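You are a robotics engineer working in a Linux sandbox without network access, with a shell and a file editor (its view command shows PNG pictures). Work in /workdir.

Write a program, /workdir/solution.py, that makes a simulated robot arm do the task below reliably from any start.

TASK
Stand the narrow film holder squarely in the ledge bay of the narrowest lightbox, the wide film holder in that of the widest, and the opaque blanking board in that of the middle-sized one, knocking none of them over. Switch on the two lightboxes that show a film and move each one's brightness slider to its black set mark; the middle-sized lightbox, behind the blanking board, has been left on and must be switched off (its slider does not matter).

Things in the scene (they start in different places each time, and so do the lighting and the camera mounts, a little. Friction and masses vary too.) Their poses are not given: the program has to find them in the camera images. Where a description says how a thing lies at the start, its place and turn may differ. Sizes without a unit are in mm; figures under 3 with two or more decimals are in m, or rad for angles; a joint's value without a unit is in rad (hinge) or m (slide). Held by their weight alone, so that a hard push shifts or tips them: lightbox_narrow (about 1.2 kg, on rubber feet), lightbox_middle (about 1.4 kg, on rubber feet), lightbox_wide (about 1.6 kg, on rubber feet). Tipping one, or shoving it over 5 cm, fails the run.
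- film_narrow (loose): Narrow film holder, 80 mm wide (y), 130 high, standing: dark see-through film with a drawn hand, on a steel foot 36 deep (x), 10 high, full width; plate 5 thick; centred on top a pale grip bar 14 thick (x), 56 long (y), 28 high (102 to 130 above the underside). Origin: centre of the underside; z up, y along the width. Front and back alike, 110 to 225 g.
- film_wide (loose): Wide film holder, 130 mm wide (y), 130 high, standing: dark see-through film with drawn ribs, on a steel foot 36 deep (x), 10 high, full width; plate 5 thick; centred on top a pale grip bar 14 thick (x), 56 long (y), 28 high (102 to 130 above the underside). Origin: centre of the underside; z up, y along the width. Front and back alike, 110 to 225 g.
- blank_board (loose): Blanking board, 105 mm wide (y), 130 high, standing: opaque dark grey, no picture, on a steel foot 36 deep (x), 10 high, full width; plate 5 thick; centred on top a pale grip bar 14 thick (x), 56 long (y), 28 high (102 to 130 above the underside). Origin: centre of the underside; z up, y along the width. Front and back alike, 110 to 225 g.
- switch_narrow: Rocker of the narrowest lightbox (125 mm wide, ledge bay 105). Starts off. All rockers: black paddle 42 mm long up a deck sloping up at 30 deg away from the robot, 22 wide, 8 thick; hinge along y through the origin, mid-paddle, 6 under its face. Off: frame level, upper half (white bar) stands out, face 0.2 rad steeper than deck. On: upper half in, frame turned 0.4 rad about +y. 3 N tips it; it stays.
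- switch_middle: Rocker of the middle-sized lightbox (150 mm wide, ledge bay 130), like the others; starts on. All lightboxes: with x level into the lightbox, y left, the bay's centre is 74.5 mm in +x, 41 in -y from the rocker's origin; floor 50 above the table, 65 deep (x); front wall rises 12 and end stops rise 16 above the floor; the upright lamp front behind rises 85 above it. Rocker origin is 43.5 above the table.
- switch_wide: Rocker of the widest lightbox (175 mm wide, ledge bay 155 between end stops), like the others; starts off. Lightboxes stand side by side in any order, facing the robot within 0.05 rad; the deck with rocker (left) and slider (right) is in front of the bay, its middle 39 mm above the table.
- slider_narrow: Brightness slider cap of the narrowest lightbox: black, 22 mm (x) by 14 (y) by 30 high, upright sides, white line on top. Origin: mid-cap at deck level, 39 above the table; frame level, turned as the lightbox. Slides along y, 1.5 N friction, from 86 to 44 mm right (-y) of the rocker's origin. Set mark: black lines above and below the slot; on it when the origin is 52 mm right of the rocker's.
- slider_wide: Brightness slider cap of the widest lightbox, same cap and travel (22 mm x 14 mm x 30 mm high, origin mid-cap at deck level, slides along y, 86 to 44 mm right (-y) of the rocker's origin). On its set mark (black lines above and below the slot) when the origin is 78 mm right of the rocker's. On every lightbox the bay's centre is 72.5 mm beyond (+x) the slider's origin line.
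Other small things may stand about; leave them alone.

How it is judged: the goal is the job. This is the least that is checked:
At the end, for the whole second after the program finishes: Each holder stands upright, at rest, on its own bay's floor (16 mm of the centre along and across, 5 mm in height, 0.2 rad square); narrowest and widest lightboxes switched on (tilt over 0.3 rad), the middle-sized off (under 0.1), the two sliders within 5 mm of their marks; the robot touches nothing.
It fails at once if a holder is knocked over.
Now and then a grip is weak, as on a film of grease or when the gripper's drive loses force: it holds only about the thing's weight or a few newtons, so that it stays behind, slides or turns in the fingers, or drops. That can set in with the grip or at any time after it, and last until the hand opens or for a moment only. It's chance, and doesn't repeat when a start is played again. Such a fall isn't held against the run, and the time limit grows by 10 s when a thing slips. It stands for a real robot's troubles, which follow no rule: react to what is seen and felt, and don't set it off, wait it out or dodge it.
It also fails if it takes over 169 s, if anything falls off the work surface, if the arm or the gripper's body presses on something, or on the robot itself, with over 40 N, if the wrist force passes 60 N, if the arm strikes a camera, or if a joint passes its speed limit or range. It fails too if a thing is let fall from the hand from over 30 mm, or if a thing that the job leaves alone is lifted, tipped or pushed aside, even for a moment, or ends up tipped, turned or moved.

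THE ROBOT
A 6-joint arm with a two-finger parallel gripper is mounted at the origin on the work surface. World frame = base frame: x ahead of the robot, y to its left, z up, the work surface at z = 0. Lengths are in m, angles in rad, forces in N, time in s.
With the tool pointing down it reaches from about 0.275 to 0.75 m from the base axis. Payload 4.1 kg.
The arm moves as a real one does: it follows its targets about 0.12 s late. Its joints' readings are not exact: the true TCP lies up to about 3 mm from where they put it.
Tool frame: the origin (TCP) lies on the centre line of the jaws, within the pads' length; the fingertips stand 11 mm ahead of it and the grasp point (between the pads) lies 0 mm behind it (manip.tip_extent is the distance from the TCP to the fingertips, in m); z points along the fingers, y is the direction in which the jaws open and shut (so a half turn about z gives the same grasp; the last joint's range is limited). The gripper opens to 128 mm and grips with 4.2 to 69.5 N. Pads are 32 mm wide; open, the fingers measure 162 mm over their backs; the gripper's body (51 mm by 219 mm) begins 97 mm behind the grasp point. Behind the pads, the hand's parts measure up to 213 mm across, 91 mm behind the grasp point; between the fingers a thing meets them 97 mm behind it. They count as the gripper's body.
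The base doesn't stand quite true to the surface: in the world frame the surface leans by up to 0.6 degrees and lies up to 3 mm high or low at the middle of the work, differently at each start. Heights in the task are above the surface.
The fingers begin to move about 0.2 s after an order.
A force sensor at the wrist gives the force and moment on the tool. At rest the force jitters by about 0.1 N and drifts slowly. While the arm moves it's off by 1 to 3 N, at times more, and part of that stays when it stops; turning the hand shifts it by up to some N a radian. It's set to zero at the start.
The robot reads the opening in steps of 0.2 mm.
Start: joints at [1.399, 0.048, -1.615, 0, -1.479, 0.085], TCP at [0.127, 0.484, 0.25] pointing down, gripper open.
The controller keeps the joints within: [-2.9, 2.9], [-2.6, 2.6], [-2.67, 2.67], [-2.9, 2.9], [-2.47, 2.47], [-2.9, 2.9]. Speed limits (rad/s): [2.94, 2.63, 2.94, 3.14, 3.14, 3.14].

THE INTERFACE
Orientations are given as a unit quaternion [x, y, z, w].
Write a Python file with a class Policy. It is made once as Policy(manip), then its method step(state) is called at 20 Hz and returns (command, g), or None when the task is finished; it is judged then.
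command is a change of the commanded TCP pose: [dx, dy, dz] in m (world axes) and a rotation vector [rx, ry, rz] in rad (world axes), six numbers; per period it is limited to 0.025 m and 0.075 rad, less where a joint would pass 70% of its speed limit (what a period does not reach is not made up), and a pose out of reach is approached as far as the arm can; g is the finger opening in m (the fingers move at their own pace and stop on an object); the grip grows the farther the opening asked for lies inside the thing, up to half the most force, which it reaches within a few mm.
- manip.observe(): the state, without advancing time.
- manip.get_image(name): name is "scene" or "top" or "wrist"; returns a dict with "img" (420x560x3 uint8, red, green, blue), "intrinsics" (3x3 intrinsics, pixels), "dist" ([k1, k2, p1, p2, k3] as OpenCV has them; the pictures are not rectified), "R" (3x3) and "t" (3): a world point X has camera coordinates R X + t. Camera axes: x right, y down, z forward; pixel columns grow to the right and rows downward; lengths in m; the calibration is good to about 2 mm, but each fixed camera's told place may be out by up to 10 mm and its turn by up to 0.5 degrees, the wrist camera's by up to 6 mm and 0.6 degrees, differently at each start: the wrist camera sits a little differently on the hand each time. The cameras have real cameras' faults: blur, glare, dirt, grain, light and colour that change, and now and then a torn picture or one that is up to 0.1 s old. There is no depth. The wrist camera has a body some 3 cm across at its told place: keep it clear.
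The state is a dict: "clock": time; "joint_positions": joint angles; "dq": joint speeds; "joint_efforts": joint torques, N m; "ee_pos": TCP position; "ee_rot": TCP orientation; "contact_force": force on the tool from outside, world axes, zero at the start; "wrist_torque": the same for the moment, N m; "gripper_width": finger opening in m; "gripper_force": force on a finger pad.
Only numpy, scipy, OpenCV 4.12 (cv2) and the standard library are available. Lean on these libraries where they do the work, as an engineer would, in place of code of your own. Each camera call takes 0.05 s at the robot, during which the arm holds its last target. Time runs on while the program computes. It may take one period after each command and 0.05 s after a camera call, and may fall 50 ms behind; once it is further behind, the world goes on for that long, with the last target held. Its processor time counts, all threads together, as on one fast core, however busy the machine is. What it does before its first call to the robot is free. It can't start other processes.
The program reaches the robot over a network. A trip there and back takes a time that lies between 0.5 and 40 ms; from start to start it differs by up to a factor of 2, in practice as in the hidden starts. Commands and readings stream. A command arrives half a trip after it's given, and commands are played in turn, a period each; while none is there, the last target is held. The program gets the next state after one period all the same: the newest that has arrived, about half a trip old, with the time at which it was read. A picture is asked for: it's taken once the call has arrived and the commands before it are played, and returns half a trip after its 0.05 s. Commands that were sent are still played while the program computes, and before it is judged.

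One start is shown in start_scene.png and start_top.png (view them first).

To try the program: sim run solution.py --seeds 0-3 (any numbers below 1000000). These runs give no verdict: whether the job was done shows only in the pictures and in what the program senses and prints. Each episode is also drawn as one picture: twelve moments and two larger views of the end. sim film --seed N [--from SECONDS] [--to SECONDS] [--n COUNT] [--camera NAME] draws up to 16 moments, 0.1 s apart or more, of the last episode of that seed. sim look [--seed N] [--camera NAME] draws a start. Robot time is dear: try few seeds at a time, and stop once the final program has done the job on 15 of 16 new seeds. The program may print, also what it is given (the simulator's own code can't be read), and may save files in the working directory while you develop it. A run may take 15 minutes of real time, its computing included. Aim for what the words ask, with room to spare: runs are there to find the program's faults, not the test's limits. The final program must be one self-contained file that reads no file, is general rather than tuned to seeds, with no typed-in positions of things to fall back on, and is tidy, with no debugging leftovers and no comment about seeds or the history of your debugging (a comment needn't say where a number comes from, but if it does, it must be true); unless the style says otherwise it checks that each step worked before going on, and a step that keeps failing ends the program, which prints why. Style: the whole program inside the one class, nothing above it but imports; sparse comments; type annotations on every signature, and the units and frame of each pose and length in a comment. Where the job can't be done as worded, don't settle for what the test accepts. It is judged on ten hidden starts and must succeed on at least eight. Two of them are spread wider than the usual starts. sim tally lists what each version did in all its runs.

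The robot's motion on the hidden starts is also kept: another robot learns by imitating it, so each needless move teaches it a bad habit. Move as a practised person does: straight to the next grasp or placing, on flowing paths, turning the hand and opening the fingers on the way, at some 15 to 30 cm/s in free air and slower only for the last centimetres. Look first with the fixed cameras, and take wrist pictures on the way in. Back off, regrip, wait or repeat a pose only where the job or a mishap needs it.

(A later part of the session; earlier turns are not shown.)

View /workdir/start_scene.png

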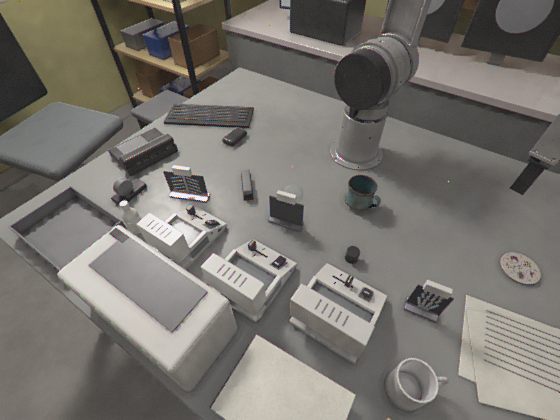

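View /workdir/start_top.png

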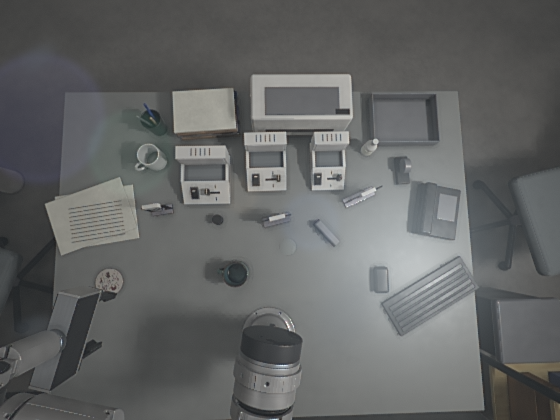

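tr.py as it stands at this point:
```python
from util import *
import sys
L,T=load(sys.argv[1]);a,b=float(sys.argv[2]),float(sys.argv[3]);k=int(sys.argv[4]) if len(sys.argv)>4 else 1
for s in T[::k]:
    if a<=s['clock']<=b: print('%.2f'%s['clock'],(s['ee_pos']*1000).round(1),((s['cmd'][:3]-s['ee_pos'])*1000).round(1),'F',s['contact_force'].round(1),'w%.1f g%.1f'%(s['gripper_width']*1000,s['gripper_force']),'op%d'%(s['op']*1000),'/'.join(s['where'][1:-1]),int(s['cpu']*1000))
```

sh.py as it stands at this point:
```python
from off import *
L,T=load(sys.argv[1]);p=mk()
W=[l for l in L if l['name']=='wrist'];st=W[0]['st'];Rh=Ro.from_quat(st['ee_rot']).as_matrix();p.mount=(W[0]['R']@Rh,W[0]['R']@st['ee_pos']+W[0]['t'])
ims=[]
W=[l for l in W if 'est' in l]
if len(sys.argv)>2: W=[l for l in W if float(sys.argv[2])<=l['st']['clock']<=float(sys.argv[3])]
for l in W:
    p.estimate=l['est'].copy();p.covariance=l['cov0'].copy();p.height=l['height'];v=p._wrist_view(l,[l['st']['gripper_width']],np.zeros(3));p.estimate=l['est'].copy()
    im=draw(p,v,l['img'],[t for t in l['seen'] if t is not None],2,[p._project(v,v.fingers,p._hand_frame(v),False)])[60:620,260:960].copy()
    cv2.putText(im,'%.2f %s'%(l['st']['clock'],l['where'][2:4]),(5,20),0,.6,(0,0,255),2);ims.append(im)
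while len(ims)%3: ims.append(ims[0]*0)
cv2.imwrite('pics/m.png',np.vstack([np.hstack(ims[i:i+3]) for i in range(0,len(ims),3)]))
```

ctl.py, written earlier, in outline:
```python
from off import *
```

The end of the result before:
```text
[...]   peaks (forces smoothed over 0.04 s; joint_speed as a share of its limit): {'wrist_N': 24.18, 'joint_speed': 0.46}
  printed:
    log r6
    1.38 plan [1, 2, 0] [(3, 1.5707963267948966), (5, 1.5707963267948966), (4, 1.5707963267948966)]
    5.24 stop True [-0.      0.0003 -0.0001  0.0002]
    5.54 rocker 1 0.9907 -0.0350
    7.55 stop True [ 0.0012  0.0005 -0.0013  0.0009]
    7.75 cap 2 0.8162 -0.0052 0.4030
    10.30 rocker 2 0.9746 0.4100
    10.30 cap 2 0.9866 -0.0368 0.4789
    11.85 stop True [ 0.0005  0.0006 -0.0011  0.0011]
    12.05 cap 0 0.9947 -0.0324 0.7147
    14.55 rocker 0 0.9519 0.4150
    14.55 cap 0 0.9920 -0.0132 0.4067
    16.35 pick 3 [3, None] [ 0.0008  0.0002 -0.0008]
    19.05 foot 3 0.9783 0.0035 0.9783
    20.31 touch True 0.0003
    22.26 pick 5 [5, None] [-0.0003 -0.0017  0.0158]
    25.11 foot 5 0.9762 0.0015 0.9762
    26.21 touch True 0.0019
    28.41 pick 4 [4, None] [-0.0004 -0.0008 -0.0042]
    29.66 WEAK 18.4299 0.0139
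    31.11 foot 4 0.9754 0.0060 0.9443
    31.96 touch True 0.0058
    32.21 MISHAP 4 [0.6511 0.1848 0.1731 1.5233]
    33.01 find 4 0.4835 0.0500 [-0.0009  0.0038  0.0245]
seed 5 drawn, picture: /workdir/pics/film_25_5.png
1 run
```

```bash
cd /workdir; python3 tr.py r4 10.8 14.8; python3 tr.py r5 4.0 5.4;  python3 tr.py r3 16.3 17.6; python3 tr.py r6 29.2 32.3 2; python3 sh.py r4 9 17
```

View /workdir/pics/m.png

```text
10.82 [544.1 -90.3  96.7] [ -1.  -18.5  -8.6] F [-0.7 -2.7  1.1] w0.4 g0.0 op0 _set_controls/_press_rocker/_go 1
10.87 [543.9 -99.7  95.8] [ -0.7 -10.4 -11.3] F [-1.2 -2.7  0.9] w0.4 g0.0 op0 _set_controls/_press_rocker/_go 0
10.92 [ 544.1 -106.2   94. ] [ -0.7  -4.1 -13.2] F [-1.  -2.2  1.7] w0.4 g0.0 op0 _set_controls/_press_rocker/_go 0
10.97 [ 544.4 -109.8   91.2] [ -0.6  -0.5 -13.8] F [-0.8 -1.3  0.4] w0.4 g0.0 op0 _set_controls/_press_rocker/_go 0
11.02 [ 544.5 -111.    87.4] [ -0.1   0.7 -13. ] F [-1.  -1.3  0.6] w0.4 g0.0 op0 _set_controls/_press_rocker/_go 0
11.07 [ 544.3 -110.9   83.2] [  0.9   0.5 -11. ] F [-1.5 -1.1  1. ] w0.4 g0.0 op0 _set_controls/_press_rocker 1
11.12 [ 543.9 -110.3   78.9] [ 2.2 -0.2 -8.4] F [-2.1 -0.   0.1] w0.4 g0.0 op0 _set_controls/_press_rocker 0
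11.17 [ 543.6 -109.6   75. ] [ 3.3 -0.8 -5.9] F [-1.4  0.1 -0.3] w0.4 g0.0 op0 _set_controls/_press_rocker 0
11.22 [ 543.8 -109.2   72.1] [ 3.8 -1.3 -4.2] F [-0.8 -0.2  0.5] w0.4 g0.0 op0 _set_controls/_press_rocker 0
11.27 [ 544.5 -109.    70. ] [ 3.8 -1.5 -3. ] F [-1.  -0.1 -0.4] w0.4 g0.0 op0 _set_controls/_press_rocker 1
11.32 [ 545.5 -109.    68.6] [ 3.3 -1.5 -2.4] F [-1.4 -0.7 -0. ] w0.4 g0.0 op0 _set_controls/_press_rocker 0
11.37 [ 546.8 -109.2   67.7] [ 2.6 -1.3 -2.3] F [-1.  -1.1 -0.4] w0.4 g0.0 op0 _set_controls/_press_rocker 0
11.42 [ 548.  -109.3   67.2] [ 1.7 -1.2 -2.4] F [-0.4 -0.5  0.4] w0.4 g0.0 op0 _set_controls/_press_rocker 0
11.47 [ 549.1 -109.5   66.8] [ 1.1 -1.  -2.6] F [-0.6 -0.7  0.1] w0.4 g0.0 op0 _set_controls/_press_rocker 0
11.52 [ 549.8 -109.6   66.3] [ 0.8 -1.  -2.8] F [-1.4 -0.6  0.8] w0.4 g0.8 op0 _set_controls/_press_rocker 0
11.57 [ 550.1 -109.6   65.8] [ 1. -1. -3.] F [-2.2 -0.1  5.1] w0.4 g2.4 op0 _set_controls/_press_rocker 0
11.62 [ 550.7 -109.7   65.4] [ 0.8 -0.9 -3.2] F [-1.6  0.8  5.9] w0.4 g2.8 op0 _set_controls/_press_rocker 0
11.67 [ 551.3 -109.7   65. ] [ 0.6 -0.9 -3.4] F [-1.2  0.7  6. ] w0.4 g2.7 op0 _set_controls/_press_rocker 1
11.72 [ 552.  -109.7   64.5] [ 0.3 -0.9 -3.6] F [-0.5  1.1  6.9] w0.4 g2.8 op0 _set_controls/_press_rocker 0
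11.77 [ 552.6 -109.8   64. ] [ 0.1 -0.8 -3.6] F [-0.1  1.5  7.4] w0.4 g2.9 op0 _set_controls/_press_rocker 0
11.82 [ 553.2 -109.8   63.5] [-0.2 -0.8 -3.6] F [0.5 1.3 7.6] w0.4 g3.0 op0 _set_controls/_press_rocker 0
11.87 [ 553.8 -109.8   62.9] [-0.5 -0.8 -3.4] F [1.  1.6 7.3] w0.4 g3.0 op0 _set_controls/_press_rocker 0
11.92 [ 554.4 -109.8   62.3] [-0.9 -0.8 -3.1] F [1.3 2.1 7.3] w0.4 g3.0 op0 _set_controls/_press_rocker 1
11.97 [ 554.7 -109.9   61.9] [0.  0.  0.2] F [-1.1  3.3 14.6] w0.4 g6.8 op28 _set_controls/_inspect/_rise/_go 0
12.02 [ 554.9 -109.9   61.6] [-0.2  0.   1.1] F [-4.5  4.3 20.2] w0.4 g10.3 op28 _set_controls/_inspect/_rise/_go 0
12.07 [ 554.9 -109.8   61.9] [-0.2 -0.1  2.6] F [-3.   1.7 10.4] w0.4 g5.4 op28 _set_controls/_inspect/_rise/_go 0
12.12 [ 554.9 -109.6   62.6] [-0.2 -0.2  5.2] F [-2.1 -0.7 -0.2] w0.4 g0.4 op28 _set_controls/_inspect/_rise/_go 0
12.17 [ 555.2 -109.6   63.3] [-0.6 -0.5  9.2] F [-0.1 -0.  -1. ] w0.4 g0.0 op28 _set_controls/_move_slider/_go 88
12.27 [ 554.5 -109.4   66.1] [ 0.1 -1.5 12.1] F [-0.3 -1.2 -0.2] w13.6 g0.0 op28 _set_controls/_move_slider/_go 1
12.32 [ 554.3 -109.4   68.2] [ 0.1 -3.7 15.6] F [-0.1 -0.6 -0.5] w22.3 g0.0 op28 _set_controls/_move_slider/_go 0
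12.37 [ 553.6 -109.3   71.5] [ 0.5 -7.6 17. ] F [-1.2  0.6 -1. ] w26.0 g0.0 op28 _set_controls/_move_slider/_go 0
12.42 [ 553.3 -109.8   76.3] [  0.4 -12.9  15.4] F [-1.3  0.7 -0.2] w27.3 g0.0 op28 _set_controls/_move_slider/_go 0
12.47 [ 553.7 -111.7   82.4] [ -0.7 -18.7  11.1] F [-1.2 -0.8 -0.2] w27.7 g0.0 op28 _set_controls/_move_slider/_go 0
12.52 [ 554.7 -115.3   88.5] [ -2.4 -23.7   5.5] F [ 0.1 -1.2 -0.2] w27.9 g0.0 op28 _set_controls/_move_slider 0
12.57 [ 555.7 -121.    93.7] [ -4.1 -26.7   0.2] F [0.  0.7 0.3] w27.9 g0.0 op28 _set_controls/_move_slider 0
12.62 [ 556.  -128.6   97. ] [ -5.  -26.8  -3.8] F [-0.  -1.4  1.8] w27.9 g0.0 op28 _set_controls/_move_slider 0
12.67 [ 555.5 -137.4   98.4] [ -5.  -23.7  -6.2] F [-0.  -0.6  1.8] w28.1 g0.0 op28 _set_controls/_move_slider 0
12.72 [ 554.2 -146.5   97.9] [ -4.1 -18.5  -7.4] F [ 0.5 -1.5  1.7] w28.1 g0.0 op28 _set_controls/_move_slider 0
12.77 [ 552.6 -154.7   96. ] [ -2.6 -12.4  -7.7] F [ 0.1 -1.2  1.1] w28.1 g0.0 op28 _set_controls/_move_slider 0
12.82 [ 550.6 -161.2   93.4] [-0.7 -6.8 -7.5] F [-0.9 -0.4  1. ] w28.1 g0.0 op28 _set_controls/_move_slider 0
12.87 [ 549.4 -165.5   90.4] [ 0.4 -2.6 -7.2] F [-1.2 -0.1  0.7] w28.1 g0.0 op28 _set_controls/_move_slider 0
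12.92 [ 549.  -167.9   87.6] [ 0.8 -0.2 -7. ] F [-1.8 -1.2 -0.2] w28.1 g0.0 op28 _set_controls/_move_slider 0
12.97 [ 549.1 -168.6   85. ] [ 0.7  0.5 -7.2] F [-0.5 -1.4  0.1] w28.1 g0.0 op28 _set_controls/_move_slider 0
13.02 [ 549.3 -168.5   82.6] [ 0.5  0.4 -7.4] F [-0.7 -0.6  0. ] w28.1 g0.0 op28 _set_controls/_move_slider 0
13.07 [ 549.4 -168.1   80.4] [ 0.4  0.1 -7.6] F [-0.5 -0.4 -0.2] w28.1 g0.0 op28 _set_controls/_move_slider 0
13.12 [ 549.5 -167.6   78.1] [ 0.3 -0.4 -7.5] F [-0.5 -0.5  0.3] w28.1 g0.0 op13 _set_controls/_move_slider/_squeeze 0
13.17 [ 549.6 -167.3   75.8] [ 0.2 -0.7 -6.8] F [-0.4 -0.5  0.5] w28.1 g0.0 op13 _set_controls/_move_slider/_squeeze 0
13.22 [ 549.6 -167.    73.6] [ 0.1 -1.  -5.7] F [-0.8 -0.8 -0.3] w28.1 g0.0 op13 _set_controls/_move_slider/_squeeze 0
13.27 [ 549.6 -166.9   71.5] [ 0.2 -1.  -4.1] F [-0.6  0.7 -0. ] w28.1 g0.0 op13 _set_controls/_move_slider/_squeeze 0
13.32 [ 549.5 -166.9   69.7] [ 0.2 -1.1 -2.5] F [-0.3  0.  -0.2] w28.1 g0.0 op13 _set_controls/_move_slider/_squeeze 0
13.37 [ 549.4 -166.9   68.3] [ 0.3 -1.1 -1.2] F [-0.5 -0.5 -0.4] w23.4 g0.0 op13 _set_controls/_move_slider/_squeeze 1
13.42 [ 549.5 -167.1   67.6] [ 0.2 -0.9 -0.5] F [-1.3 -2.4  1.3] w17.1 g0.8 op13 _set_controls/_move_slider/_squeeze 0
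13.47 [ 549.6 -167.2   67.3] [ 0.1 -0.8 -0.3] F [-1.6 -2.3  1.4] w14.9 g0.8 op13 _set_controls/_move_slider/_squeeze 0
13.52 [ 549.6 -167.2   67.3] [ 0.1 -0.8 -0.3] F [-2.1 -2.2  1.3] w14.1 g0.8 op13 _set_controls/_move_slider/_squeeze 0
13.57 [ 549.6 -167.2   67.3] [ 0.1 -0.9 -0.3] F [-2.5 -2.1  1.5] w13.9 g11.1 op13 _set_controls/_move_slider 0
13.62 [ 549.6 -167.2   67.3] [ 0.1 -1.2 -0.3] F [-2.6 -2.1  1.7] w13.9 g11.9 op13 _set_controls/_move_slider 0
13.67 [ 549.6 -167.2   67.3] [ 0.1 -2.  -0.3] F [-2.7 -2.   1.8] w13.9 g12.0 op13 _set_controls/_move_slider 0
13.72 [ 549.6 -167.2   67.3] [ 0.  -3.3 -0.3] F [-2.3  0.4  1.9] w13.9 g11.9 op13 _set_controls/_move_slider 0
13.77 [ 549.6 -167.5   67.3] [-0.  -5.2 -0.3] F [-1.6  1.2  1.2] w13.9 g11.9 op13 _set_controls/_move_slider 1
13.82 [ 549.6 -168.2   67.4] [-0.1 -7.3 -0.4] F [-0.7  1.  -2.7] w13.9 g11.9 op13 _set_controls/_move_slider 0
13.87 [ 549.5 -169.3   67.4] [-0.2 -9.4 -0.4] F [ 0.   1.3 -7.3] w13.9 g11.9 op13 _set_controls/_move_slider 0
13.92 [ 549.4 -171.3   67.4] [ -0.2 -10.6  -0.5] F [-0.   1.8 -6.6] w13.9 g11.9 op13 _set_controls/_move_slider 0
13.97 [ 549.4 -174.    67.4] [ -0.3 -10.6  -0.5] F [-2.   2.  -5.1] w13.9 g11.9 op13 _set_controls/_move_slider 0
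14.02 [ 549.3 -177.3   67.3] [-0.2 -9.5 -0.4] F [-2.4  0.6 -5.3] w13.9 g11.9 op13 _set_controls/_move_slider 0
14.07 [ 549.1 -180.7   67.3] [-0.2 -7.5 -0.4] F [-1.8  1.  -4. ] w13.9 g11.9 op13 _set_controls/_move_slider 0
14.12 [ 549.1 -183.9   67.3] [-0.1 -5.1 -0.4] F [-2.5  1.2 -2.2] w13.9 g11.9 op13 _set_controls/_move_slider 0
14.17 [ 549.  -186.4   67.2] [-0.  -2.9 -0.3] F [-2.7  0.7  0.2] w13.9 g12.0 op28 _set_controls/_move_slider/_release 0
14.22 [ 548.9 -188.1   67.2] [ 0.  -1.3 -0.3] F [-4.6  0.9 -0.2] w13.9 g12.0 op28 _set_controls/_move_slider/_release 0
14.27 [ 548.9 -189.    67.2] [ 0.  -0.4 -0.3] F [-4.4  1.1 -0.2] w13.9 g12.0 op28 _set_controls/_move_slider/_release 0
14.32 [ 548.9 -189.2   67.2] [ 0.1 -0.1 -0.3] F [-3.6  1.3 -1. ] w13.9 g11.9 op28 _set_controls/_move_slider/_release 0
14.37 [ 548.9 -189.2   67.2] [ 0.1 -0.1 -0.3] F [-3.7  1.  -0.9] w13.9 g12.0 op28 _set_controls/_move_slider/_release 0
14.42 [ 549.1 -189.3   67.3] [-0.2 -0.  -0.3] F [-0.4 -0.2 -0.2] w18.4 g0.0 op28 _set_controls/_inspect/_rise/_go 0
14.47 [ 549.2 -189.4   67.3] [-0.3  0.   0.3] F [-0.8 -0.3  0.1] w24.6 g0.0 op28 _set_controls/_inspect/_rise/_go 0
14.52 [ 549.3 -189.4   67.4] [-0.3 -0.   1.7] F [-0.7 -0.4 -0.2] w26.8 g0.0 op28 _set_controls/_inspect/_rise/_go 0
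14.57 [ 549.3 -189.3   67.6] [-0.4 -0.1  4.2] F [-0.8 -0.1  0.1] w27.5 g0.0 op28 _set_controls/_inspect/_rise/_go 0
14.62 [ 549.2 -189.2   67.9] [-0.3 -0.1  7.8] F [-0.6  0.  -0.1] w27.9 g0.0 op28 _set_controls/_move_slider/_go 63
14.72 [ 548.7 -188.9   70.6] [ 0.3 -0.2  9.7] F [-0.5 -0.2 -0.4] w27.9 g0.0 op28 _set_controls/_move_slider 0
14.77 [ 548.8 -188.9   72.7] [ 0.1  0.2 12. ] F [-0.9 -0.  -0.4] w28.1 g0.0 op28 _set_controls/_move_slider 0
4.02 [520.  262.6  99.3] [  1.6  -0.6 -15.1] F [ 1.  -1.9 -0.7] w0.4 g0.0 op0 _set_controls/_press_rocker/_go 1
4.07 [520.1 262.2  93.5] [  1.9  -0.3 -13. ] F [ 0.3 -1.5 -0.5] w0.4 g0.0 op0 _set_controls/_press_rocker/_go 0
4.12 [520.4 262.1  88.6] [  2.2  -0.1 -10.8] F [ 0.6 -1.3 -0.6] w0.4 g0.0 op0 _set_controls/_press_rocker/_go 0
4.17 [520.8 262.   84.4] [ 2.6 -0.1 -8.9] F [ 0.4 -0.6 -1.1] w0.4 g0.0 op0 _set_controls/_press_rocker 0
4.22 [521.4 262.1  81. ] [ 2.9 -0.2 -7.3] F [ 1.2 -0.8 -0.6] w0.4 g0.0 op0 _set_controls/_press_rocker 0
4.27 [522.1 262.3  78.4] [ 3.  -0.3 -6. ] F [ 0.7 -0.7 -0.9] w0.4 g0.0 op0 _set_controls/_press_rocker 0
4.32 [523.  262.3  76.3] [ 2.9 -0.4 -5. ] F [ 0.1 -0.9 -0.7] w0.4 g0.0 op0 _set_controls/_press_rocker 0
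4.37 [523.8 262.3  74.6] [ 2.7 -0.3 -4.3] F [-0.2 -1.5 -0.3] w0.4 g0.0 op0 _set_controls/_press_rocker 1
4.42 [524.8 262.4  73.2] [ 2.3 -0.4 -3.8] F [-0.2 -0.6 -0.4] w0.4 g0.0 op0 _set_controls/_press_rocker 0
4.47 [525.8 262.5  72.2] [ 1.8 -0.5 -3.4] F [-0.  -0.7  0.1] w0.4 g0.0 op0 _set_controls/_press_rocker 0
4.52 [526.7 262.6  71.3] [ 1.3 -0.6 -3.2] F [-0.3 -0.5 -0.4] w0.4 g0.0 op0 _set_controls/_press_rocker 0
4.57 [527.3 262.6  70.6] [ 1.1 -0.6 -3.1] F [-1.6 -0.5  2.4] w0.4 g1.3 op0 _set_controls/_press_rocker 0
4.62 [527.9 262.6  70. ] [ 1.  -0.6 -3.1] F [-0.6 -1.2  3.4] w0.4 g1.9 op0 _set_controls/_press_rocker 0
4.67 [528.5 262.7  69.4] [ 0.8 -0.7 -3.3] F [ 0.  -1.7  3.8] w0.4 g2.0 op0 _set_controls/_press_rocker 0
4.72 [529.1 262.7  68.9] [ 0.7 -0.7 -3.4] F [ 0.2 -1.4  3.9] w0.4 g2.2 op0 _set_controls/_press_rocker 0
4.77 [529.7 262.7  68.4] [ 0.6 -0.7 -3.5] F [ 0.3 -1.7  4.2] w0.4 g2.4 op0 _set_controls/_press_rocker 0
4.82 [530.2 262.7  67.8] [ 0.4 -0.7 -3.6] F [ 1.2 -1.5  4.9] w0.4 g2.7 op0 _set_controls/_press_rocker 0
4.87 [530.8 262.7  67.2] [ 0.3 -0.7 -3.5] F [ 1.8 -1.4  5.2] w0.4 g2.8 op0 _set_controls/_press_rocker 0
4.92 [531.3 262.7  66.6] [ 0.  -0.7 -3.4] F [ 2.2 -1.8  4.9] w0.4 g2.8 op0 _set_controls/_press_rocker 0
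4.97 [531.8 262.7  66. ] [-0.2 -0.7 -3.2] F [ 2.3 -2.1  4.8] w0.4 g2.8 op0 _set_controls/_press_rocker 0
5.02 [532.3 262.7  65.4] [-0.5 -0.7 -2.8] F [ 3.1 -2.1  4.7] w0.4 g2.7 op0 _set_controls/_press_rocker 0
5.07 [532.7 262.7  64.8] [-0.8 -0.7 -2.4] F [ 3.8 -2.4  4.8] w0.4 g2.6 op0 _set_controls/_press_rocker 0
5.12 [533.  262.7  64.4] [-1.  -0.7 -2.1] F [ 2.2 -2.1  9.5] w0.4 g5.0 op0 _set_controls/_press_rocker 0
5.17 [533.1 262.7  64.3] [-0.  -0.   0.2] F [-0.6 -2.3 12.6] w0.4 g6.7 op28 _set_controls/_inspect/_rise/_go 1
5.22 [533.2 262.7  64.3] [-0.1 -0.   0.9] F [-1.9 -2.8 12.3] w0.4 g6.5 op28 _set_controls/_inspect/_rise/_go 0
5.27 [533.1 262.7  64.5] [-0.  -0.   2.5] F [-0.5 -2.5  5.6] w0.4 g3.3 op28 _set_controls/_inspect/_rise/_go 0
5.32 [533.2 262.8  65.1] [-0.1 -0.1  5.3] F [-0.1 -1.5 -0. ] w0.4 g0.2 op28 _set_controls/_inspect/_rise/_go 0
5.37 [533.5 263.   65.9] [-0.4 -0.4  9.4] F [ 0.7 -0.6 -0.4] w0.4 g0.0 op28 _set_controls/_move_slider/_go 58
16.30 [449.7 -28.4 121.5] [ 0.4 -0.4 -1.7] F [ 0.3 -0.4 -0.5] w32.9 g0.0 op0 _shelve/_pick/_squeeze 0
16.35 [449.6 -28.4 120.4] [ 0.4 -0.4 -0.7] F [-0.1 -0.3 -0.1] w23.1 g0.0 op0 _shelve/_pick/_squeeze 0
16.40 [449.8 -28.4 120.1] [ 0.3 -0.4 -0.3] F [ 1.4 -1.3 -1.6] w13.9 g34.7 op0 _shelve/_pick/_squeeze 0
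16.45 [449.9 -28.3 120.1] [ 0.1 -0.5 -0.1] F [ 0.   0.1 -1.2] w13.9 g34.7 op0 _shelve 2
16.50 [450.  -28.3 120.1] [ 0.  -0.5  0.7] F [ 0.2  0.1 -1.1] w13.9 g34.7 op0 _shelve 0
16.55 [450.  -28.3 120.1] [ 0.  -0.5  2.7] F [ 0.1  0.2 -1.4] w13.9 g34.7 op0 _shelve 0
16.60 [450.1 -28.3 120.2] [-0.  -0.5  6.3] F [ 0.2  0.  -1.8] w13.9 g34.7 op0 _shelve 0
16.65 [449.9 -28.3 120.7] [ 0.2 -0.5 11.2] F [ 0.4  0.2 -2.1] w13.9 g34.7 op0 _shelve 0
16.70 [449.2 -28.3 122.3] [ 0.9 -0.5 16.8] F [-0.4  0.6 -2.7] w13.9 g34.7 op0 _shelve 0
16.75 [448.5 -28.4 125.4] [ 1.5 -0.5 22.1] F [-0.2  0.2 -2.6] w13.9 g34.7 op0 _shelve 0
16.80 [448.2 -28.4 130.4] [ 1.8 -0.5 26.1] F [ 0.5  0.5 -2.8] w13.9 g34.7 op0 _shelve 0
16.85 [448.4 -28.4 137.5] [ 1.6 -0.5 28.2] F [ 0.5 -0.5 -1.9] w13.9 g21.5 op0 _shelve 0
16.90 [449.1 -28.3 146.2] [ 1.  -0.5 28.7] F [ 1.8  0.2 -2.2] w13.9 g19.8 op0 _shelve 0
16.95 [449.9 -28.3 155.9] [ 0.3 -0.3 28.1] F [ 0.4 -1.  -2.1] w13.9 g19.6 op0 _shelve 0
17.00 [450.6 -28.3 165.9] [ 0.   0.9 26.5] F [ 0.2 -0.3 -1.6] w13.9 g19.5 op0 _shelve 0
17.05 [451.1 -28.2 175.8] [ 0.7  3.7 23.8] F [ 1.1 -1.1 -0.7] w13.9 g19.5 op0 _shelve 0
17.10 [451.6 -27.9 185.2] [ 2.3  8.5 20. ] F [ 1.  -0.4 -0.3] w13.9 g19.5 op0 _shelve 0
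17.15 [452.3 -26.8 194. ] [ 4.8 15.2 14.9] F [-0.5  0.2  0.2] w13.9 g19.5 op0 _shelve 0
17.20 [453.7 -24.2 201.7] [ 7.5 22.8  9.3] F [ 0.2 -2.2 -1.2] w13.9 g19.5 op0 _shelve 0
17.25 [456.  -19.5 208. ] [10.1 30.   3.9] F [-0.5 -2.   0.1] w13.9 g19.5 op0 _shelve 0
17.30 [459.1 -12.2 212.5] [12.1 35.5 -0.2] F [-1.9 -0.9 -0.5] w13.9 g19.5 op0 _shelve 0
17.35 [463.   -2.5 215.1] [13.5 38.8 -2.7] F [-0.5 -1.4 -1.5] w13.9 g19.5 op0 _shelve 0
17.40 [467.4   9.1 216.1] [14.4 40.2 -3.6] F [-1.  -0.6 -1.6] w13.9 g19.5 op0 _shelve 0
17.45 [472.1  21.8 216.1] [15.  40.5 -3.5] F [-0.6 -0.5 -2.9] w13.9 g19.5 op0 _shelve 0
17.50 [476.9  35.  215.5] [15.5 40.3 -2.8] F [ 0.1  1.1 -1.8] w13.9 g19.5 op0 _shelve 0
17.55 [481.8  48.4 214.9] [15.8 40.  -2. ] F [-0.   1.7 -3.7] w13.9 g19.5 op0 _shelve 0
17.60 [486.8  61.6 214.4] [16.1 39.7 -1.4] F [-0.   1.3 -3.8] w13.9 g19.5 op0 _shelve 0
29.21 [489.3 310.  120.5] [ 0.1  0.8 -1. ] F [ 0.4 -0.5 -0.2] w32.9 g0.0 op0 _shelve/_pick/_squeeze 0
29.31 [489.3 310.3 119.3] [0.1 0.6 0.1] F [-0.5 -0.4 -0.8] w13.9 g34.0 op0 _shelve/_pick/_squeeze 0
29.41 [489.4 310.7 119.3] [-0.   0.2  1.1] F [-0.3 -0.4 -1.3] w13.9 g34.7 op0 _shelve 0
29.51 [489.4 310.8 119.4] [0.  0.1 6.7] F [-0.2 -0.1 -1.8] w13.9 g34.7 op0 _shelve 0
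29.61 [488.7 310.4 121.5] [ 0.7  0.5 17.4] F [-0.4 -0.4 -2.4] w13.9 g34.7 op0 _shelve 0
29.71 [488.  309.9 129.6] [ 1.4  1.  26.7] F [-1.3 -0.4 -3. ] w13.9 g13.7 op0 _shelve 0
29.81 [488.6 310.3 145.5] [ 0.8  0.6 29.1] F [-1.4 -0.2 -3.4] w13.9 g34.8 op0 _shelve 0
29.91 [489.9 311.2 165.6] [ 0.6 -1.4 26.5] F [-0.8 -1.2 -0. ] w13.9 g34.8 op0 _shelve 0
30.01 [490.6 311.7 185.1] [ 5.7 -8.2 19.4] F [ 0.   0.1 -1. ] w13.9 g34.8 op0 _shelve 0
30.11 [493.5 309.8 201.5] [ 16.  -20.1   8.2] F [-1.5  2.1  0.1] w13.9 g34.7 op0 _shelve 0
30.21 [502.6 300.8 211.6] [ 24.9 -30.2  -1.4] F [-1.8  1.8  0.5] w13.9 g34.7 op0 _shelve 0
30.31 [518.  283.6 214. ] [ 28.8 -33.5  -4.3] F [-0.3 -0.3 -0.1] w13.9 g34.7 op0 _shelve 0
30.41 [536.3 262.4 212.3] [ 30.1 -33.2  -2.8] F [-2.   0.4 -1.3] w13.9 g34.7 op0 _shelve 0
30.51 [555.4 240.7 210.6] [ 30.5 -31.6  -1.1] F [-1.8  0.5 -2.1] w13.9 g34.7 op0 _shelve 0
30.61 [575.  219.7 210.1] [ 29.2 -25.4  -0.8] F [0.7 0.1 0.6] w13.9 g34.7 op0 _shelve 0
30.71 [594.2 201.2 210.4] [ 26.5 -14.   -1.1] F [ 1.6 -0.3 -0.8] w13.9 g34.7 op0 _shelve 0
30.81 [612.  189.  210.6] [23.2 -3.5 -1.4] F [ 1.1 -0.8  0.2] w13.9 g34.8 op0 _shelve 0
30.91 [627.9 184.2 210.3] [17.6  0.8 -1.9] F [ 0.1 -0.9 -1.8] w13.9 g34.7 op0 _shelve 0
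31.01 [641.4 183.7 209.3] [ 8.7  1.  -3.3] F [ 0.5 -0.9 -0.4] w13.9 g34.8 op0 _shelve 0
31.11 [650.1 184.2 206.9] [ 0.8  0.6 -4.8] F [ 0.5 -0.8 -0.8] w13.9 g34.8 op0 _shelve 54
31.26 [650.5 183.8 202.3] [ 0.4  1.  -4.9] F [-0.6 -0.8 -1.9] w13.9 g34.7 op0 _shelve 0
31.36 [650.1 183.9 200.4] [ 0.8  1.  -7.9] F [ 0.3 -0.4 -1.4] w13.9 g34.8 op0 _shelve 0
31.46 [650.3 184.3 197.2] [ 0.6  0.5 -9.7] F [ 0.  -0.7 -1.9] w13.9 g34.7 op0 _shelve 0
31.56 [650.7 184.7 192.5] [  0.1   0.1 -10.1] F [-1.2 -1.1 -1.2] w13.9 g34.7 op0 _shelve 0
31.66 [650.8 184.9 186.5] [ 0.  0. -9.] F [ 0.  -1.  -2.9] w13.9 g34.7 op0 _shelve 0
31.76 [650.6 184.9 180.4] [ 0.2  0.1 -6.8] F [ 0.4 -1.1 -2. ] w13.9 g34.8 op0 _shelve 0
31.86 [650.4 184.8 175.3] [ 0.4  0.1 -4.2] F [ 0.2 -0.5 -1.3] w13.9 g34.8 op0 _shelve 0
31.96 [650.6 184.6 173. ] [-0. -0.  0.] F [-4.4  0.1 33.1] w13.8 g34.8 op46 _shelve/_release 0
32.06 [651.1 184.8 173.1] [-0.5 -0.2 -0.1] F [-1.9 -0.6  9.1] w13.9 g34.8 op46 _shelve/_release 0
32.16 [651.1 184.9 173.2] [-0.5 -0.2 -0.2] F [-0.8  0.2  4.4] w13.9 g34.8 op46 _shelve/_release 0
32.26 [651.1 184.8 173.1] [-0.5 -0.2  1. ] F [-0.1 -0.4 -0.1] w27.0 g0.0 op70 _shelve/_recover/_rise/_go 0
```

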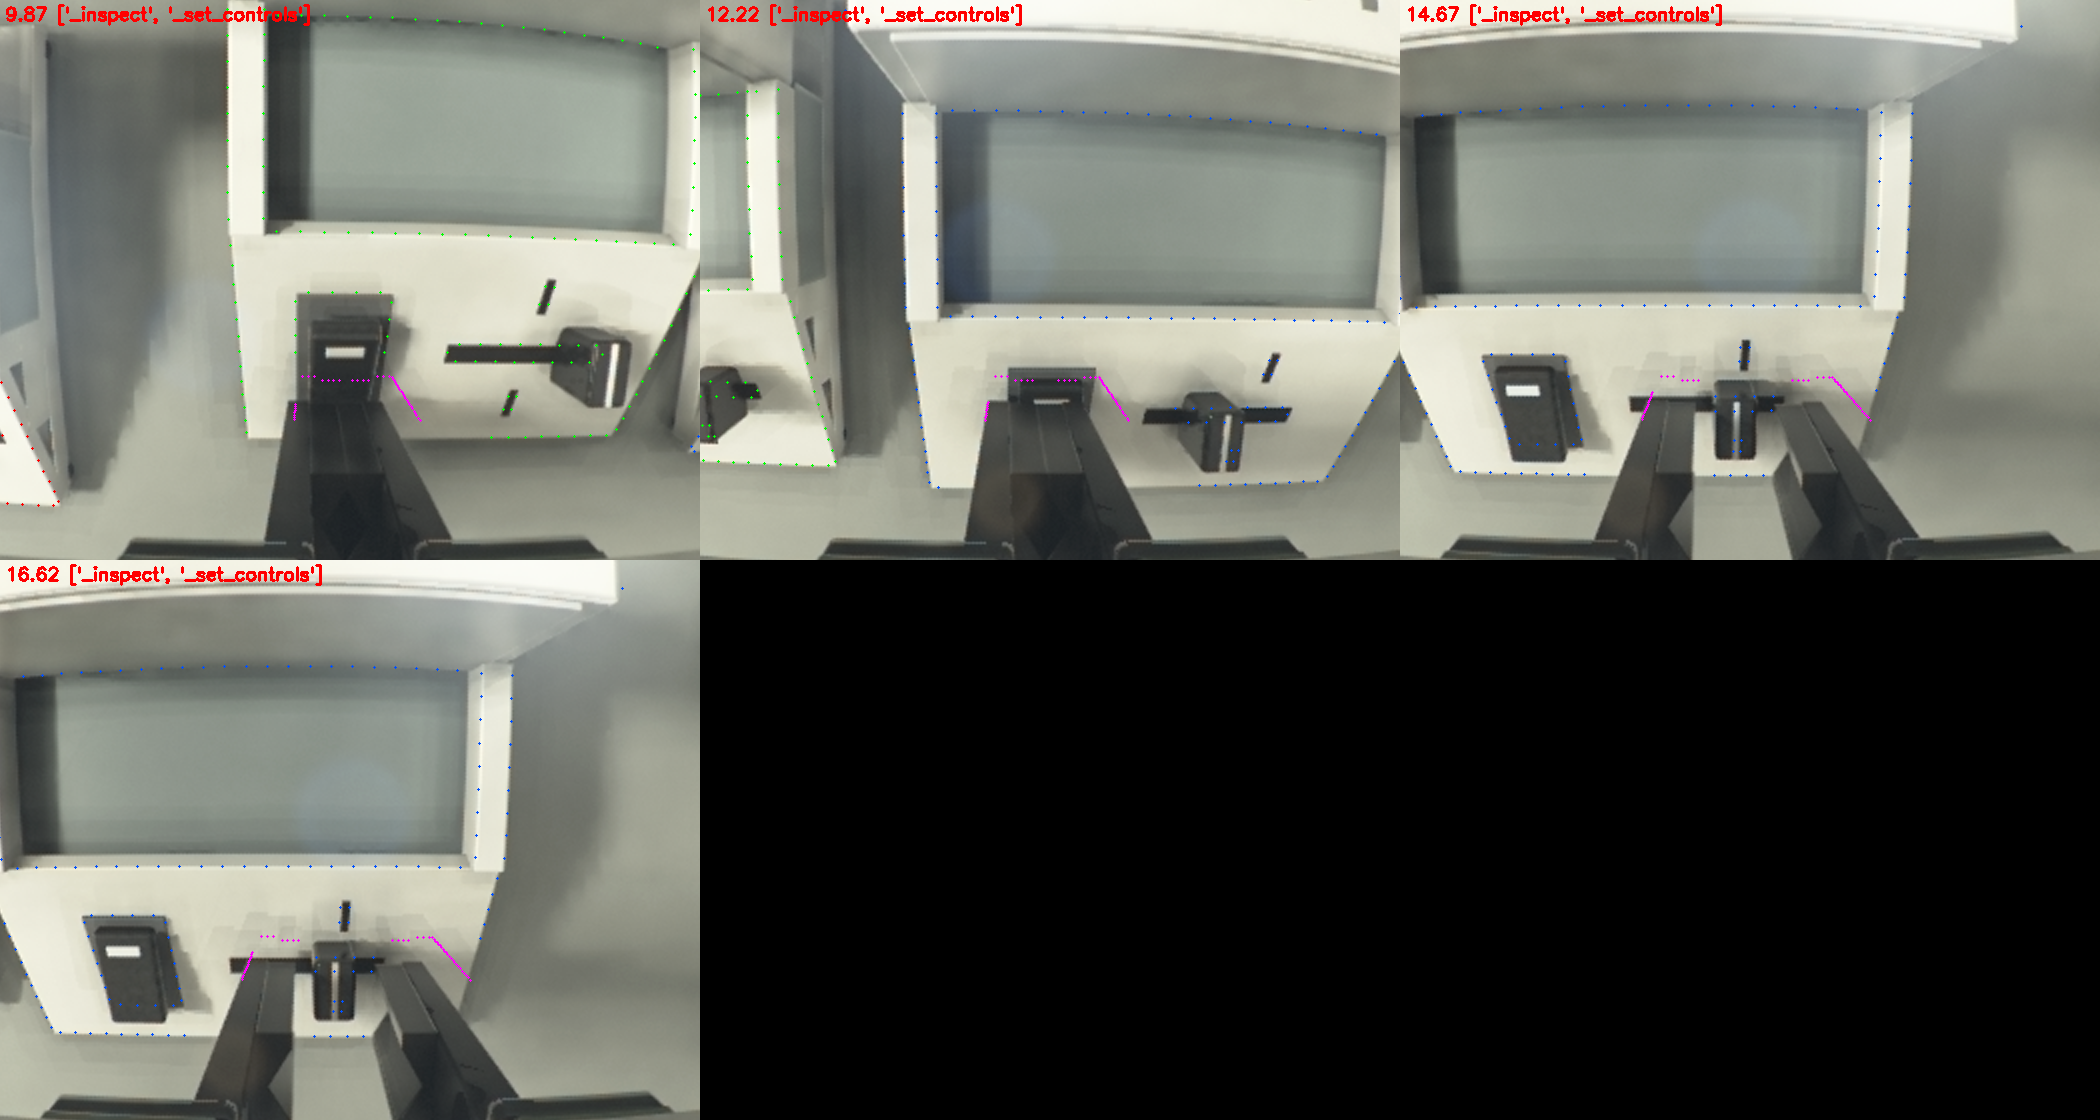

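```bash
cd /workdir; cat > c4.py <<'E'
from ctl import *
ims=[]
for r in sys.argv[1:]:
    L,T=load(r);W=[l for l in L if l['name']=='wrist']
    print(r,'first',W[1]['est0'][15:21] if len(W)>1 else '', 'last',W[-1]['est0'][15:21],W[-1]['est0'][:3])
    for l in W[1:4]: print('    ',l['seen'],l['est'][15:21])
    ims.append(cv2.resize(W[0]['img'][190:320,130:460,::-1],None,fx=2,fy=2))
while len(ims)%3: ims.append(ims[0]*0)
cv2.imwrite('pics/m.png',np.vstack([np.hstack(ims[i:i+3]) for i in range(0,len(ims),3)]))
E
python3 c4.py r0 r1 r2 r3 r4 r5 r6
```

View /workdir/pics/m.png

```text
r0 first [-0.0023  0.001  -0.0006 -0.0024 -0.0019 -0.0011] last [-0.0029  0.0005 -0.0005 -0.005   0.0001 -0.0025] [-0.0002 -0.0151 -0.0013]
     [0, 1, 2, 4, 5, None] [-0.003  -0.0001 -0.0003 -0.0082  0.0009 -0.0019]
     [0, 2] [-0.0029 -0.0001 -0.0002 -0.0084  0.0003 -0.002 ]
     [0, 2] [-0.003  -0.     -0.0003 -0.0079  0.0009 -0.002 ]
r1 first [ 0.0013 -0.0011 -0.0031 -0.0021  0.0005 -0.0007] last [ 0.0019 -0.0011 -0.0031 -0.002  -0.0024  0.0006] [-0.0019 -0.0012  0.0027]
     [0, 2, 3, 5, None] [ 0.0024 -0.0017 -0.003  -0.0047 -0.0051 -0.0005]
     [0, 2] [ 0.0024 -0.0015 -0.003  -0.0037 -0.0055 -0.0006]
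     [0, 2] [ 0.0022 -0.0013 -0.003  -0.0028 -0.0041 -0.0004]
r2 first [ 0.0012 -0.0032  0.003   0.0009  0.0008 -0.0048] last [ 0.0011 -0.0042  0.0037 -0.0041  0.0006 -0.0051] [ 0.0026 -0.0162 -0.0012]
     [0, 1, 3, 5, None] [ 0.0008 -0.0048  0.0036 -0.0074  0.0026 -0.0052]
     [0] [ 0.0008 -0.0048  0.0036 -0.0077  0.0023 -0.0053]
     [0, 1] [ 0.0006 -0.0052  0.0038 -0.0096  0.0038 -0.0047]
r3 first [ 0.0027  0.002  -0.0013 -0.0029  0.0011 -0.0037] last [ 0.0037  0.0015 -0.0013 -0.0059 -0.0049 -0.005 ] [ 0.0033 -0.01    0.0057]
     [0, 1, 2, 5, None] [ 0.0031  0.0008 -0.001  -0.0096 -0.0014 -0.0043]
     [1, 2] [ 0.0033  0.0011 -0.0013 -0.0078 -0.0023 -0.0045]
     [0, 1, 2] [ 0.0032  0.0012 -0.0013 -0.0072 -0.0021 -0.0045]
r4 first [0. 0. 0. 0. 0. 0.] last [ 0.005  -0.0055  0.0007 -0.0009  0.0054  0.0051] [ 0.0007 -0.0075  0.0092]
     [0, 1, 2] [ 0.0023  0.0015  0.0018 -0.0062  0.0031  0.0064]
     [0, 1] [ 0.0022  0.0022  0.0017 -0.0047  0.0031  0.0068]
     [0, 1] [ 0.002   0.0023  0.0018 -0.0045  0.0039  0.0082]
r5 first [-0.0012  0.0004  0.0029  0.0027  0.0009  0.0017] last [ 0.0005  0.0002  0.0033  0.0017 -0.0018  0.0037] [ 0.0037 -0.0031  0.0045]
     [0, 2, 3, 5] [-0.0001 -0.0005  0.0028 -0.0019 -0.0041  0.0025]
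     [0, 2] [-0.0001 -0.0002  0.0025 -0.0006 -0.0038  0.0027]
     [0, 2] [-0.0003 -0.0001  0.0025 -0.     -0.0029  0.0025]
r6 first [ 0.0025 -0.0054  0.0003  0.0025  0.002   0.0041] last [ 0.0026 -0.0064  0.0008 -0.0025  0.0019  0.0043] [-0.0005 -0.0073  0.0095]
     [1, 2, 4, 5, None] [ 0.0031 -0.0062  0.0006 -0.0013 -0.0007  0.0048]
     [1, 2, None] [ 0.003  -0.0064  0.0007 -0.0024 -0.0003  0.0046]
     [0, 1, 2] [ 0.0029 -0.0064  0.0007 -0.0023  0.0001  0.0045]
```

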